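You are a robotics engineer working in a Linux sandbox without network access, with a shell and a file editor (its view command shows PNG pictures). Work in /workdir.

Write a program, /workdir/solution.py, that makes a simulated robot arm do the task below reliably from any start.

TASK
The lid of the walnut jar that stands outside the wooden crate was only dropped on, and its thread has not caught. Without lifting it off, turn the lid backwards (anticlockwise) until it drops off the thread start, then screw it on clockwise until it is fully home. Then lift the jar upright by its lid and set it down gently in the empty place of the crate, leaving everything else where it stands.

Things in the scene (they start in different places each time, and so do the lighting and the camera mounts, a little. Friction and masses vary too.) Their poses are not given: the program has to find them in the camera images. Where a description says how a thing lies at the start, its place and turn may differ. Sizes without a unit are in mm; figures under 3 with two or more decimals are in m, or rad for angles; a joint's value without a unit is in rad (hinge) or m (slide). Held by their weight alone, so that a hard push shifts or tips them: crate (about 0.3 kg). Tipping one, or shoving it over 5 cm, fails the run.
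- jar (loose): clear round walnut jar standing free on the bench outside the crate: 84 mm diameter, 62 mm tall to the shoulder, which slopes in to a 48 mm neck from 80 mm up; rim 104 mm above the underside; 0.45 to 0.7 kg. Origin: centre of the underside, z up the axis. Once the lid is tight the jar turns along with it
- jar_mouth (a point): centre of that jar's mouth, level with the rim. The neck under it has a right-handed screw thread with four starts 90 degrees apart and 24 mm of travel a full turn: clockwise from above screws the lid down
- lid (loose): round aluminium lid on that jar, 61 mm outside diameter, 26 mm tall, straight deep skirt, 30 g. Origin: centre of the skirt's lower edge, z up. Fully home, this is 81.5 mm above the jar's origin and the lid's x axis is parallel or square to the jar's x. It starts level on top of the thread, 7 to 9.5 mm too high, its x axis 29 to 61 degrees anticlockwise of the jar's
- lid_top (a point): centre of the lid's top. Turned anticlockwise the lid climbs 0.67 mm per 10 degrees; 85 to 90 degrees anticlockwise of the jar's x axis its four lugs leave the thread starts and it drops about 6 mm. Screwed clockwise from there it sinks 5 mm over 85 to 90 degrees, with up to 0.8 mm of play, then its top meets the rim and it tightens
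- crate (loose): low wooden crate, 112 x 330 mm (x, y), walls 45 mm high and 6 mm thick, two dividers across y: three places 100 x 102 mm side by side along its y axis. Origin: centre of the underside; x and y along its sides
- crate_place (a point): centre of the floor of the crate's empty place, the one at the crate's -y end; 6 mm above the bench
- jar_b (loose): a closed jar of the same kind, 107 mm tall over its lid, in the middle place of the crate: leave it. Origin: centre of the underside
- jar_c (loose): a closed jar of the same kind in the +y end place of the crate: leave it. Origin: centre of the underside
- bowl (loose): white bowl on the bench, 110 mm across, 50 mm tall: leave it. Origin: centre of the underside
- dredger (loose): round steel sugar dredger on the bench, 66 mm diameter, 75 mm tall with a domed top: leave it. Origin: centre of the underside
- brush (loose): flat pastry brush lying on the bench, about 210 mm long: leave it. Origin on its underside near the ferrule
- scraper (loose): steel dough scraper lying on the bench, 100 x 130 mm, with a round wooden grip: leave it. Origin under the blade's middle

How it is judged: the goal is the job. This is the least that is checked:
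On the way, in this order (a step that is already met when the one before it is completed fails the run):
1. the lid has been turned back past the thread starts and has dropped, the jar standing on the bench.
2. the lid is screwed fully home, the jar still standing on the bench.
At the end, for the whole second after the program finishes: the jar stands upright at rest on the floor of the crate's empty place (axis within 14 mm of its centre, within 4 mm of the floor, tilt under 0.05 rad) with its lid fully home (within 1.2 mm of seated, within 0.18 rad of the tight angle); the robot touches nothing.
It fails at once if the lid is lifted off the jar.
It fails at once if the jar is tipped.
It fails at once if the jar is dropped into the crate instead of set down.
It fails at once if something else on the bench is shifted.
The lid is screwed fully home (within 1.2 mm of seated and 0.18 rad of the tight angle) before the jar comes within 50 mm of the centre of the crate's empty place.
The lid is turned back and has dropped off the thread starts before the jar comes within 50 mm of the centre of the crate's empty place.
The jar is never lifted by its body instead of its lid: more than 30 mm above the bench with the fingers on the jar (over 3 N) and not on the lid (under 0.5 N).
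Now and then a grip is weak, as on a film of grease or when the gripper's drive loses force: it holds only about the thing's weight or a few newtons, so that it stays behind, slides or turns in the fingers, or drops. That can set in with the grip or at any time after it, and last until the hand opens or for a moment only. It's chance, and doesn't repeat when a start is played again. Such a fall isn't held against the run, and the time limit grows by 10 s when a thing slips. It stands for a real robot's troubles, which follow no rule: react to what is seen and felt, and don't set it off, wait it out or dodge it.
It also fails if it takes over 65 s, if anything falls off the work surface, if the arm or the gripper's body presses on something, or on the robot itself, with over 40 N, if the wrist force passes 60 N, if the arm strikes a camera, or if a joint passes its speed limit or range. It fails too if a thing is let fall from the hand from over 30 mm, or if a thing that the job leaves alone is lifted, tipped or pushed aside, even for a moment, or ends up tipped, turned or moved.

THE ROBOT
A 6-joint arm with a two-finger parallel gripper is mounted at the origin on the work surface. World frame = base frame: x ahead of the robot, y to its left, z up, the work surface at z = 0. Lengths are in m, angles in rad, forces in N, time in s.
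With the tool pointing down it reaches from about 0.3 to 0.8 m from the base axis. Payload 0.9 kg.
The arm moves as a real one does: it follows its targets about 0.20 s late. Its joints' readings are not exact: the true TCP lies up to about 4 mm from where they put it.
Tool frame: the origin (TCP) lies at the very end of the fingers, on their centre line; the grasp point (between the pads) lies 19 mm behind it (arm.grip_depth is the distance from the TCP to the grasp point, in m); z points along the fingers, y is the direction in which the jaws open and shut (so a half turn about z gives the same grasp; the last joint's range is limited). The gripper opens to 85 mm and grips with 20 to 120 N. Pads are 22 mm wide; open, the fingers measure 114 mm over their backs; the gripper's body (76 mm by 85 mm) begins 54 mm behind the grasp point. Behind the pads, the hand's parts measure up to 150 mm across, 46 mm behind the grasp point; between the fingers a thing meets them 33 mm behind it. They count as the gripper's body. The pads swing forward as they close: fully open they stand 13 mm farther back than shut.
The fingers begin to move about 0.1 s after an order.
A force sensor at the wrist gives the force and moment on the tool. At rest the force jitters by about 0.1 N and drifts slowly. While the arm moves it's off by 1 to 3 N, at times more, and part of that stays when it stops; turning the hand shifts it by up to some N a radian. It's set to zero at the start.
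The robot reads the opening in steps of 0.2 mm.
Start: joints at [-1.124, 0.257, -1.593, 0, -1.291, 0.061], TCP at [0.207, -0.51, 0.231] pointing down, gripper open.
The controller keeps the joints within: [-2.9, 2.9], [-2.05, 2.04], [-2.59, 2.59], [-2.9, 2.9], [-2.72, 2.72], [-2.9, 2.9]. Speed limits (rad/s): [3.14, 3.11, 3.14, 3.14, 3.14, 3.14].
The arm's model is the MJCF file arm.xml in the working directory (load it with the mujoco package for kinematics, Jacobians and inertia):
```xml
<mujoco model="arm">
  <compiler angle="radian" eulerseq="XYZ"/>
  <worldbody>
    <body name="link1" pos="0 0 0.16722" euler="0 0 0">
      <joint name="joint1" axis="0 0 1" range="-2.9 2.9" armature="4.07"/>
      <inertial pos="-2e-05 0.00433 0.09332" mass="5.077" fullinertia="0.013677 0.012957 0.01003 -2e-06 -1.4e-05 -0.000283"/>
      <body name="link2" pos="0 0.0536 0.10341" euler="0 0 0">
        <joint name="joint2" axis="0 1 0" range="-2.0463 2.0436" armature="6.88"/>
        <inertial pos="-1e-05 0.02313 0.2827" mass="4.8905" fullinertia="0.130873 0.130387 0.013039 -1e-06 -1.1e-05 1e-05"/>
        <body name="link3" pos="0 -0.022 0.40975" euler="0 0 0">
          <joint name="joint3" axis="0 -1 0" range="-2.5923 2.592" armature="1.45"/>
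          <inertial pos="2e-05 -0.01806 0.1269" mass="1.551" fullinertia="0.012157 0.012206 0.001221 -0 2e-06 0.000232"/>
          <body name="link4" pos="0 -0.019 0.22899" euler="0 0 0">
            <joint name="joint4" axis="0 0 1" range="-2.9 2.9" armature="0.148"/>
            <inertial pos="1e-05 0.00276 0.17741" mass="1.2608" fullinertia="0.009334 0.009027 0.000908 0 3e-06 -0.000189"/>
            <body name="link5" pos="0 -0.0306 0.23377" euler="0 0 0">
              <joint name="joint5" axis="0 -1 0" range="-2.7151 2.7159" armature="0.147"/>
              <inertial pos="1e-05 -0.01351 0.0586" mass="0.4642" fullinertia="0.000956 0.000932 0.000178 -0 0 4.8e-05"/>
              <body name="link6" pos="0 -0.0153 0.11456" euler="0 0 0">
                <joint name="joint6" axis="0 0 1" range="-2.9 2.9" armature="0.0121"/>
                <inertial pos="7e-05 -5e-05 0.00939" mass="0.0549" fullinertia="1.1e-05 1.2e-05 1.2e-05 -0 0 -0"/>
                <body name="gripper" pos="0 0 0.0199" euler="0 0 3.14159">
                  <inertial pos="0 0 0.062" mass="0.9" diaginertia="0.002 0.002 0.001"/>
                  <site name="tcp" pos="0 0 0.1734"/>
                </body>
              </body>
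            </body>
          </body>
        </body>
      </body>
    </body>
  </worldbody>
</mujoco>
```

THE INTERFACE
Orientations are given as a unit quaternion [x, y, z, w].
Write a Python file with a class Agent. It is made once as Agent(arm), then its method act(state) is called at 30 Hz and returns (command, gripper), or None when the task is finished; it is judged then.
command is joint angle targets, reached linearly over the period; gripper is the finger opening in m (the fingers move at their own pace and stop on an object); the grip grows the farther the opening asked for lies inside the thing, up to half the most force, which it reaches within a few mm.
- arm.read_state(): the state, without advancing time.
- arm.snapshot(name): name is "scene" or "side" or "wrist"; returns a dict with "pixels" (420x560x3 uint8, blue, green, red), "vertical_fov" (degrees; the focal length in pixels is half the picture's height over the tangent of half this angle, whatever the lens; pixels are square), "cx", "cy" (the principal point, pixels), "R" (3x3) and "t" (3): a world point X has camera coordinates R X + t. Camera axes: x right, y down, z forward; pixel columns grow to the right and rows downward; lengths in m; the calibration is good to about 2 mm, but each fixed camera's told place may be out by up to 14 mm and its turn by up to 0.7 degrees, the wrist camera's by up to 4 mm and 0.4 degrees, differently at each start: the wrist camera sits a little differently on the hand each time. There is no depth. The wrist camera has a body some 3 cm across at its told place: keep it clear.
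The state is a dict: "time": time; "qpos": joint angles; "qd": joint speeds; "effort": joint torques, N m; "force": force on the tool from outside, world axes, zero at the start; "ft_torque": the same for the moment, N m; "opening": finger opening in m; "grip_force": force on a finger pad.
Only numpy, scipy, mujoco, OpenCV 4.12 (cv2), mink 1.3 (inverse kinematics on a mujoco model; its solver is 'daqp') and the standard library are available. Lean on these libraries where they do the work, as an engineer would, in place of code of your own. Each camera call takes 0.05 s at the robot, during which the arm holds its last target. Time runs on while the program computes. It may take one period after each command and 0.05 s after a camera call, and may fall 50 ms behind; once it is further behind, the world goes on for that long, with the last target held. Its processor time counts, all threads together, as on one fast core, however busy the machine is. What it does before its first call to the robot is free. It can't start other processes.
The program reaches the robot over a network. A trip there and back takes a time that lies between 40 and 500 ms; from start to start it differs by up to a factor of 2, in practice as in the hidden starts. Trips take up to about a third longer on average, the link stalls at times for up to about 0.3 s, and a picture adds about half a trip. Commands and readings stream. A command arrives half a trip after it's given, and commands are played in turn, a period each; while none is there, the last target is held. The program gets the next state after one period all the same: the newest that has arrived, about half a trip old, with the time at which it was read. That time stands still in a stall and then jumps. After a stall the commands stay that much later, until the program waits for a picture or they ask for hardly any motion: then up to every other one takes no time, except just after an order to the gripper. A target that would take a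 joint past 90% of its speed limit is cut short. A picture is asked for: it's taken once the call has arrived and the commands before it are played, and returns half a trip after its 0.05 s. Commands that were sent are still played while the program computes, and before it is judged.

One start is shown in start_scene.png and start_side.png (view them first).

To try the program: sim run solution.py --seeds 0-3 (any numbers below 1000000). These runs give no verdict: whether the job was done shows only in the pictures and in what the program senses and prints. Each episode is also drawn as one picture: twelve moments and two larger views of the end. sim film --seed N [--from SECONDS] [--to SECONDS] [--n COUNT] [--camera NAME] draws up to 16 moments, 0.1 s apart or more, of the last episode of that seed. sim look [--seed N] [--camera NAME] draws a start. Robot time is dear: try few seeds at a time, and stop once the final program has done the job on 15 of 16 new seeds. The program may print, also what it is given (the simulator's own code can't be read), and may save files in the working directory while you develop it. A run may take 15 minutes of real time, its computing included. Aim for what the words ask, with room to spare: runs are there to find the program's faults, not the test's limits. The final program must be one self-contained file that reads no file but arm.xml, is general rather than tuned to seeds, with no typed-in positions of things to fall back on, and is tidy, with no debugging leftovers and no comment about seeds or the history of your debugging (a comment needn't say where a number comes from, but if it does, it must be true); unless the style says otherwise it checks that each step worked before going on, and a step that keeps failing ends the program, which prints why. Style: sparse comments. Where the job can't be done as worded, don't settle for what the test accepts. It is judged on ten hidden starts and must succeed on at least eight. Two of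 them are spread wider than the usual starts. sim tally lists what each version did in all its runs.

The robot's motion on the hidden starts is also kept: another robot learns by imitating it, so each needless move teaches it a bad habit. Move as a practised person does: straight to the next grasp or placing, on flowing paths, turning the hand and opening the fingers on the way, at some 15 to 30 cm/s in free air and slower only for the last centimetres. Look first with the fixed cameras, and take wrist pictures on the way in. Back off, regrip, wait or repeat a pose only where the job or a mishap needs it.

View /workdir/start_scene.png

View /workdir/start_side.png

```bash
cd /workdir; ls -la; cat arm.xml | head -50; sim --help; sim run --help; sim look --help; sim film --help; nproc; python -V
```

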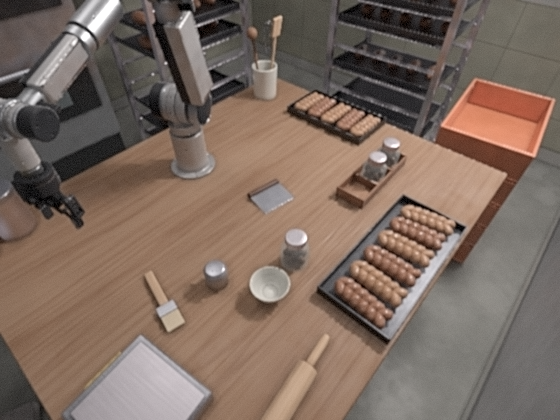

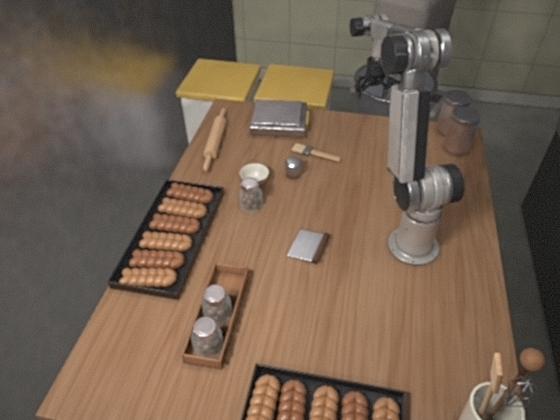

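```text
total 696
drwxr-xr-x  3 agent agent   4096 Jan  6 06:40 .
drwxr-xr-x 23 root  root    4096 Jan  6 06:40 ..
-rw-r--r--  1 agent agent   2078 Jan  1  1970 arm.xml
drwxr-xr-x  2 agent agent   4096 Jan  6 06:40 pics
-rw-r--r--  1 agent agent 359193 Jan  1  1970 start_scene.png
-rw-r--r--  1 agent agent 332291 Jan  1  1970 start_side.png
<mujoco model="arm">
  <compiler angle="radian" eulerseq="XYZ"/>
  <worldbody>
    <body name="link1" pos="0 0 0.16722" euler="0 0 0">
      <joint name="joint1" axis="0 0 1" range="-2.9 2.9" armature="4.07"/>
      <inertial pos="-2e-05 0.00433 0.09332" mass="5.077" fullinertia="0.013677 0.012957 0.01003 -2e-06 -1.4e-05 -0.000283"/>
      <body name="link2" pos="0 0.0536 0.10341" euler="0 0 0">
        <joint name="joint2" axis="0 1 0" range="-2.0463 2.0436" armature="6.88"/>
        <inertial pos="-1e-05 0.02313 0.2827" mass="4.8905" fullinertia="0.130873 0.130387 0.013039 -1e-06 -1.1e-05 1e-05"/>
        <body name="link3" pos="0 -0.022 0.40975" euler="0 0 0">
          <joint name="joint3" axis="0 -1 0" range="-2.5923 2.592" armature="1.45"/>
          <inertial pos="2e-05 -0.01806 0.1269" mass="1.551" fullinertia="0.012157 0.012206 0.001221 -0 2e-06 0.000232"/>
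          <body name="link4" pos="0 -0.019 0.22899" euler="0 0 0">
            <joint name="joint4" axis="0 0 1" range="-2.9 2.9" armature="0.148"/>
            <inertial pos="1e-05 0.00276 0.17741" mass="1.2608" fullinertia="0.009334 0.009027 0.000908 0 3e-06 -0.000189"/>
            <body name="link5" pos="0 -0.0306 0.23377" euler="0 0 0">
              <joint name="joint5" axis="0 -1 0" range="-2.7151 2.7159" armature="0.147"/>
              <inertial pos="1e-05 -0.01351 0.0586" mass="0.4642" fullinertia="0.000956 0.000932 0.000178 -0 0 4.8e-05"/>
              <body name="link6" pos="0 -0.0153 0.11456" euler="0 0 0">
                <joint name="joint6" axis="0 0 1" range="-2.9 2.9" armature="0.0121"/>
                <inertial pos="7e-05 -5e-05 0.00939" mass="0.0549" fullinertia="1.1e-05 1.2e-05 1.2e-05 -0 0 -0"/>
                <body name="gripper" pos="0 0 0.0199" euler="0 0 3.14159">
                  <inertial pos="0 0 0.062" mass="0.9" diaginertia="0.002 0.002 0.001"/>
                  <site name="tcp" pos="0 0 0.1734"/>
                </body>
              </body>
            </body>
          </body>
        </body>
      </body>
    </body>
  </worldbody>
</mujoco>usage: sim [-h] {run,look,film,tally} ...

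positional arguments:
  {run,look,film,tally}

options:
  -h, --help            show this help message and exit
usage: sim run [-h] [--seeds SEEDS] [--film] program

positional arguments:
  program

options:
  -h, --help     show this help message and exit
  --seeds SEEDS
  --film
usage: sim look [-h] [--seed SEED] [--camera CAMERA]

options:
  -h, --help       show this help message and exit
  --seed SEED
  --camera CAMERA
usage: sim film [-h] [--seed SEED] [--from START] [--to STOP] [--n N]
                [--camera CAMERA]

options:
  -h, --help       show this help message and exit
  --seed SEED
  --from START
  --to STOP
  --n N
  --camera CAMERA
4
Python 3.13.15
```

```bash
cd /workdir; time sim look --seed 1; sim look --seed 1 --camera wrist; sim look --seed 2 --camera scene; ls -la pics; python -c "import matplotlib" ; pip list 2>/dev/null
```

```text
picture: /workdir/pics/look_1.png
picture: /workdir/pics/look_2.png
picture: /workdir/pics/look_3.png
total 1020
drwxr-xr-x 2 agent agent   4096 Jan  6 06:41 .
drwxr-xr-x 3 agent agent   4096 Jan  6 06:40 ..
-rw-r--r-- 1 agent agent 354202 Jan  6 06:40 look_1.png
-rw-r--r-- 1 agent agent 315351 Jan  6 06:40 look_2.png
-rw-r--r-- 1 agent agent 361873 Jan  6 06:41 look_3.png

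real	0m3.958s
user	0m0.033s
sys	0m0.011s
Traceback (most recent call last):
  File "<string>", line 1, in <module>
    import matplotlib
ModuleNotFoundError: No module named 'matplotlib'
```

View /workdir/pics/look_1.png

View /workdir/pics/look_2.png

View /workdir/pics/look_3.png

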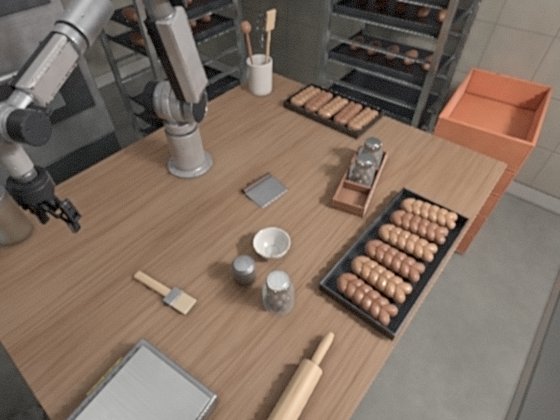

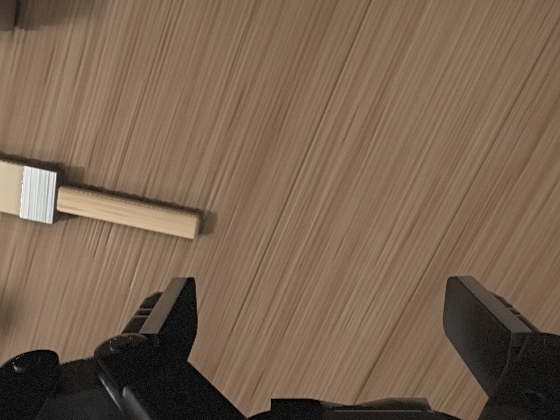

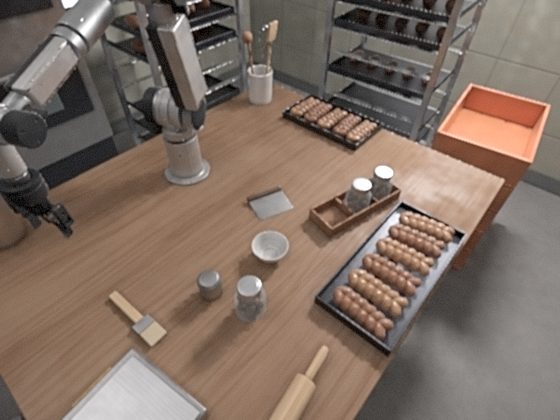

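```bash
cd /workdir; mkdir -p dev data; cat > dev/cap.py <<'E'
import numpy as np, pickle, time, os
class Agent:
    def __init__(s, arm):
        s.arm=arm
    def act(s, st):
        d={'state':st}
        for n in ('scene','side','wrist'):
            d[n]=s.arm.snapshot(n); print(n, s.arm.read_state()['time'])
        print(st, s.arm.grip_depth, [a for a in dir(s.arm) if a[0]!='_'])
        for n in ('scene','side','wrist'):
            c=d[n]; print(n,{k:v for k,v in c.items() if k!='pixels'}, -np.array(c['R']).T@c['t'])
        fn='/workdir/data/cap_%d.pkl'%(time.time()*1000%1e9)
        pickle.dump(d,open(fn,'wb')); print(fn)
        return None
E
time sim run dev/cap.py --seeds 0-1; ls data
```

```text
seed 0: ran (1.78 s)
  peaks (forces smoothed over 0.04 s; joint_speed as a share of its limit): {'wrist_N': 0.02, 'joint_speed': 0.0}
  printed:
    scene 0.125
    side 0.2667
    wrist 0.4417
    {'time': 0.0, 'qpos': array([-1.12440133e+00,  2.57655827e-01, -1.59396795e+00,  7.03713253e-05,
           -1.29110083e+00,  6.05963893e-02]), 'qd': array([ 0.00090158, -0.00043093, -0.00243239, -0.0012129 , -0.00118863,
            0.00030612]), 'effort': array([ 2.04361293e-02, -2.62585852e+01,  1.29031435e+01, -6.09139214e-01,
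            1.21513336e-03,  1.09188919e-02]), 'force': array([0., 0., 0.]), 'ft_torque': array([-6.97588499e-05, -9.81529304e-04,  5.93737284e-04]), 'grip_force': 0.0, 'opening': 0.0854} 0.0187 ['MotionError', 'grip_depth', 'read_state', 'snapshot']
    scene {'vertical_fov': 61.935958902331976, 'cx': 275.49258257629117, 'cy': 210.23085401263225, 'R': array([[ 0.73864916,  0.67407116,  0.00504762],
           [ 0.48026196, -0.5209885 , -0.70563407],
           [-0.47301783,  0.52364019, -0.70855845]]), 't': array([-0.31229781, -0.15954084,  1.40678248])} [ 0.9727331  -0.60925584  0.88578653]
    side {'vertical_fov': 46.74350247775422, 'cx': 284.22842727186384, 'cy': 207.3445045800733, 'R': array([[-0.98057604, -0.19612942,  0.00196753],
           [-0.13899252,  0.68776452, -0.71250336],
           [ 0.13838967, -0.6989372 , -0.70166594]]), 't': array([0.44115782, 0.13628458, 1.66685473])} [0.22085585 1.15781911 1.26581042]
    wrist {'vertical_fov': 54.08009770911336, 'cx': 282.4039652758894, 'cy': 208.99222895442173, 'R': array([[-9.26773090e-01, -3.75621099e-01, -6.56146103e-04],
           [-3.62496896e-01,  8.93931175e-01,  2.63596387e-01],
           [-9.84258152e-02,  2.44531889e-01, -9.64632839e-01]]), 't': array([0.0155743 , 0.49431504, 0.52272185])} [ 0.24507084 -0.56385575  0.37394522]
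    /workdir/data/cap_217687195.pkl
seed 1: ran (1.82 s)
  peaks (forces smoothed over 0.04 s; joint_speed as a share of its limit): {'wrist_N': 0.02, 'joint_speed': 0.0}
  printed:
    scene 0.125
    side 0.3083
    wrist 0.4917
    {'time': 0.0, 'qpos': array([-1.12439971e+00,  2.57657312e-01, -1.59397021e+00,  6.87582967e-05,
           -1.29110037e+00,  6.06006756e-02]), 'qd': array([-0.00033305,  0.0004394 , -0.00216907, -0.00054415,  0.00224696,
            0.00186394]), 'effort': array([ 2.63468051e-02, -2.62943270e+01,  1.29166337e+01, -6.05091411e-01,
            3.13346222e-02,  2.53984313e-02]), 'force': array([0., 0., 0.]), 'ft_torque': array([0.01137648, 0.00758388, 0.00428678]), 'grip_force': 0.0, 'opening': 0.0854} 0.0187 ['MotionError', 'grip_depth', 'read_state', 'snapshot']
    scene {'vertical_fov': 61.935958902331976, 'cx': 275.49258257629117, 'cy': 210.23085401263225, 'R': array([[ 0.75980017,  0.65008651, -0.00955126],
           [ 0.47389831, -0.56381512, -0.67641179],
           [-0.44511133,  0.50941146, -0.73646172]]), 't': array([-0.34021695, -0.19132758,  1.37309054])} [ 0.96034487 -0.58617099  0.87856289]
    side {'vertical_fov': 46.74350247775422, 'cx': 284.22842727186384, 'cy': 207.3445045800733, 'R': array([[-0.98561881, -0.16897684,  0.00154505],
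           [-0.11870871,  0.6858466 , -0.71799908],
           [ 0.12026555, -0.70785681, -0.69604233]]), 't': array([0.42726073, 0.14298505, 1.66741487])} [0.23755722 1.15442233 1.26259433]
    wrist {'vertical_fov': 54.08009770911336, 'cx': 282.4039652758894, 'cy': 208.99222895442173, 'R': array([[-9.26773100e-01, -3.75621073e-01, -6.56221574e-04],
           [-3.62496860e-01,  8.93931104e-01,  2.63596677e-01],
           [-9.84258498e-02,  2.44532188e-01, -9.64632760e-01]]), 't': array([0.0155717 , 0.49431538, 0.52271881])} [ 0.24506824 -0.56385641  0.37394202]
    /workdir/data/cap_217686383.pkl
2 run
cap_217686383.pkl
cap_217687195.pkl

real	0m6.612s
user	0m0.026s
sys	0m0.009s
```

```bash
cd /workdir; sed -i '/print(st, s.arm/d; /print(n,{k/s/print.*/pass/; s/; print(n, s.arm.*//' dev/cap.py; sim run dev/cap.py --seeds 2-17 > dev/cap.log; python - <<'E'
import re,os
t=open('dev/cap.log').read()
for s,f in re.findall(r'seed (\d+):.*?(/workdir/data/cap_\d+.pkl)',t,re.S): os.rename(f,f'data/s{s}.pkl')
os.rename('data/cap_217687195.pkl','data/s0.pkl');os.rename('data/cap_217686383.pkl','data/s1.pkl')
E
ls data; grep ran dev/cap.log
cat > dev/ortho.py <<'E'
import pickle,numpy as np,cv2,sys
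def K(c):
    f=210/np.tan(np.radians(c['vertical_fov'])/2); return np.array([[f,0,c['cx']],[0,f,c['cy']],[0,0,1]])
def ortho(c,z,x0=0.15,x1=.85,y0=-.5,y1=.6,res=.002):
    xs,ys=np.meshgrid(np.arange(x0,x1,res),np.arange(y1,y0,-res))
    P=np.stack([xs,ys,np.full_like(xs,z)],-1)@c['R'].T+c['t']; P=P@K(c).T
    return cv2.remap(c['pixels'],(P[...,0]/P[...,2]).astype('f4'),(P[...,1]/P[...,2]).astype('f4'),cv2.INTER_CUBIC)
if __name__=='__main__':
  for n in ('scene','side'):
    ims=[pickle.load(open(f'data/s{s}.pkl','rb'))[n]['pixels'] for s in range(16)]
    ims=[i[110:360,130:470] if n=='scene' else i[130:380,100:440] for i in ims]
    cv2.imwrite(f'pics/all_{n}.png',np.vstack([np.hstack(ims[i:i+4]) for i in range(0,16,4)]))
  d=pickle.load(open('data/s0.pkl','rb'))
  cv2.imwrite('pics/o.png',np.hstack([ortho(d[n],z) for z in (0,.115) for n in('scene','side')]))
E
python dev/ortho.py
```

View /workdir/pics/all_scene.png

View /workdir/pics/all_side.png

View /workdir/pics/o.png

```text
s0.pkl
s1.pkl
s10.pkl
s11.pkl
s12.pkl
s13.pkl
s14.pkl
s15.pkl
s16.pkl
s17.pkl
s2.pkl
s3.pkl
s4.pkl
s5.pkl
s6.pkl
s7.pkl
s8.pkl
s9.pkl
seed 2: ran (1.86 s)
seed 3: ran (1.94 s)
seed 4: ran (1.75 s)
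seed 5: ran (2.05 s)
seed 6: ran (1.92 s)
seed 7: ran (1.95 s)
seed 8: ran (1.93 s)
seed 9: ran (1.82 s)
seed 10: ran (1.85 s)
seed 11: ran (1.9 s)
seed 12: ran (1.75 s)
seed 13: ran (1.9 s)
seed 14: ran (1.75 s)
seed 15: ran (1.76 s)
seed 16: ran (1.81 s)
seed 17: ran (1.87 s)
```

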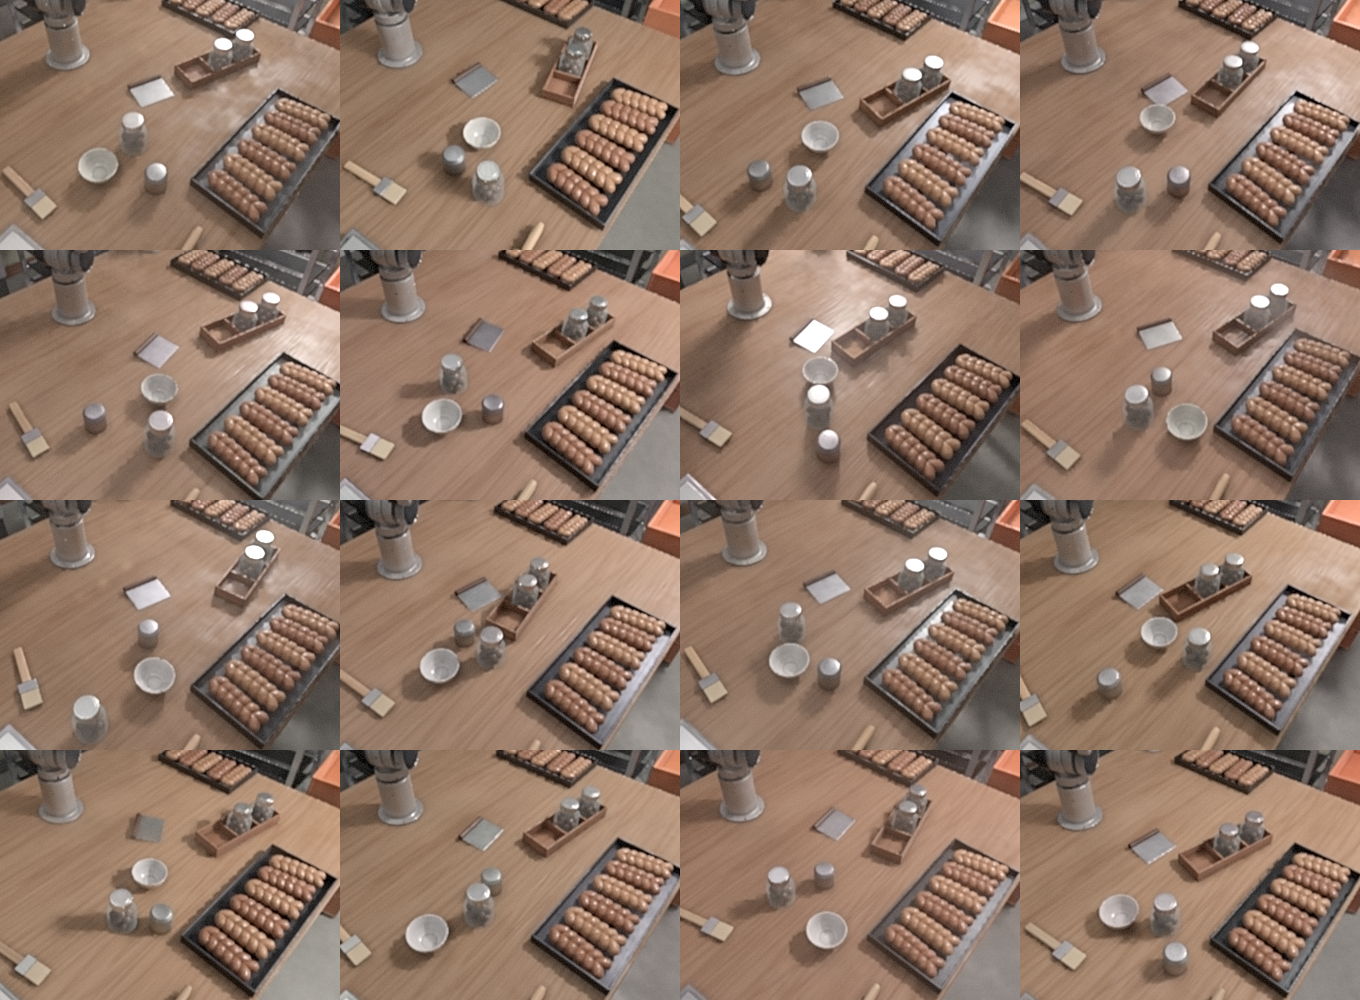

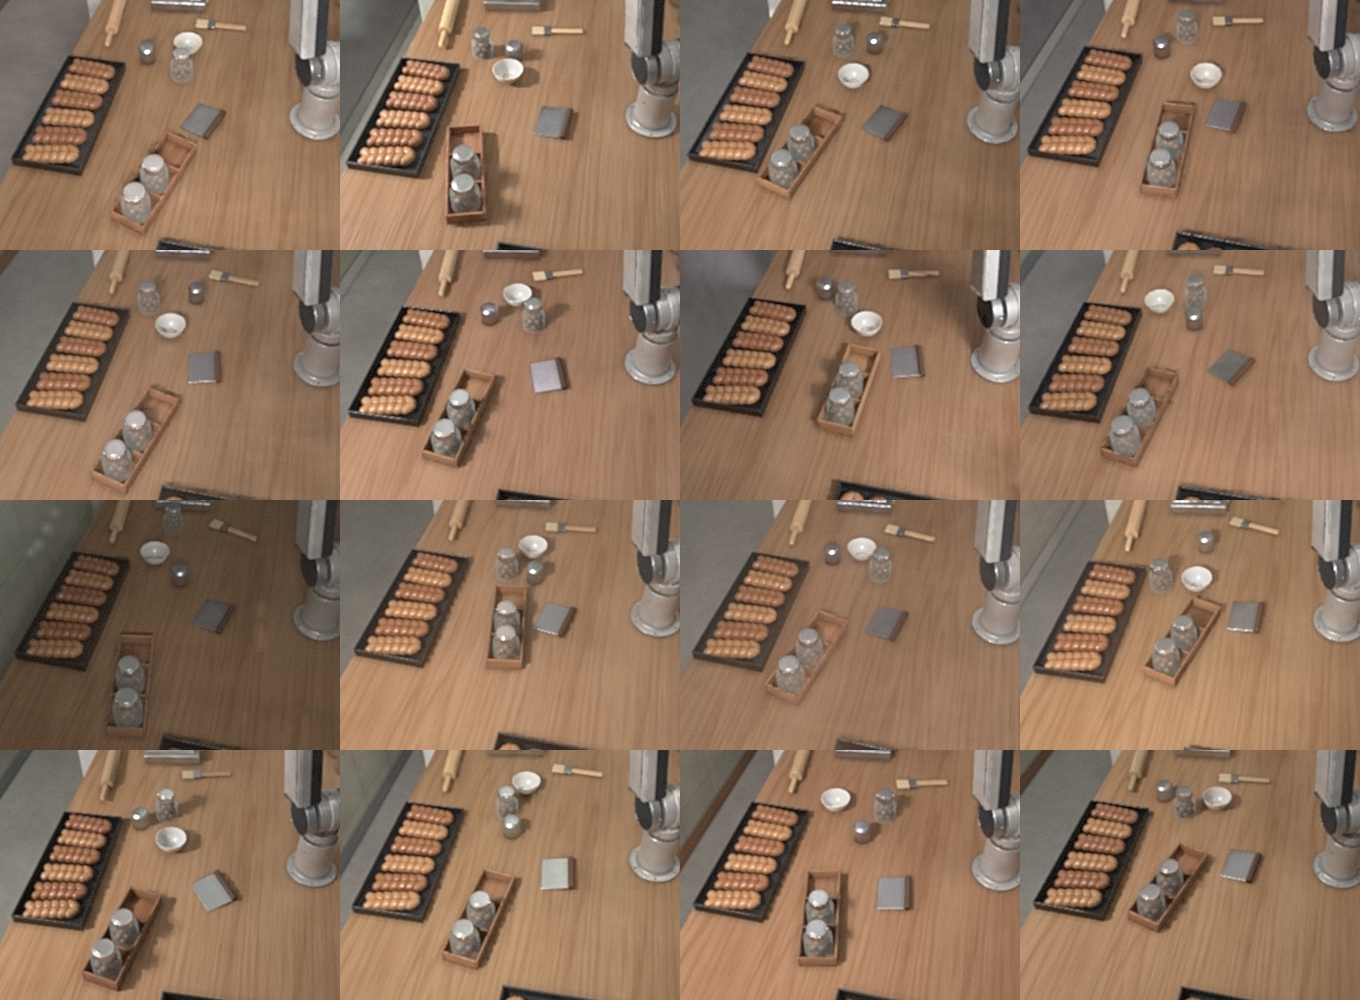

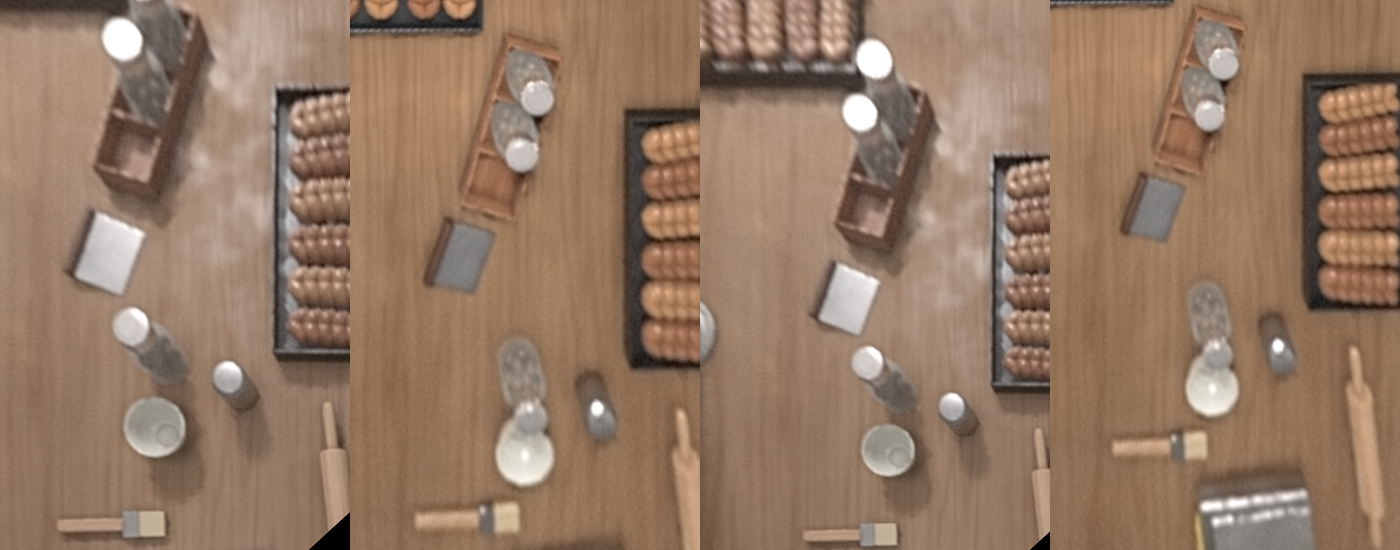

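```bash
cd /workdir; cat > dev/g.py <<'E'
import pickle,numpy as np,cv2
def grey(px):
    im=cv2.GaussianBlur(px.astype('f4'),(0,0),0.8)
    ch=(im[...,2]-im[...,0])/(im.sum(2)+15)
    small=cv2.resize(np.clip(ch*600,0,255).astype('u1'),None,fx=.25,fy=.25,interpolation=cv2.INTER_AREA)
    bg=cv2.resize(cv2.medianBlur(small,31),px.shape[1::-1]).astype('f4')/600
    return np.clip((0.85-ch/np.maximum(bg,.06))/0.35,0,1)
for n in ('scene','side'):
    ims=[(grey(pickle.load(open(f'data/s{s}.pkl','rb'))[n]['pixels'])*255).astype('u1') for s in range(16)]
    ims=[i[110:360,130:470] if n=='scene' else i[130:380,100:440] for i in ims]
    cv2.imwrite(f'pics/all_{n}.png',np.vstack([np.hstack(ims[i:i+4]) for i in range(0,16,4)]))
E
python dev/g.py
```

View /workdir/pics/all_scene.png

View /workdir/pics/all_side.png

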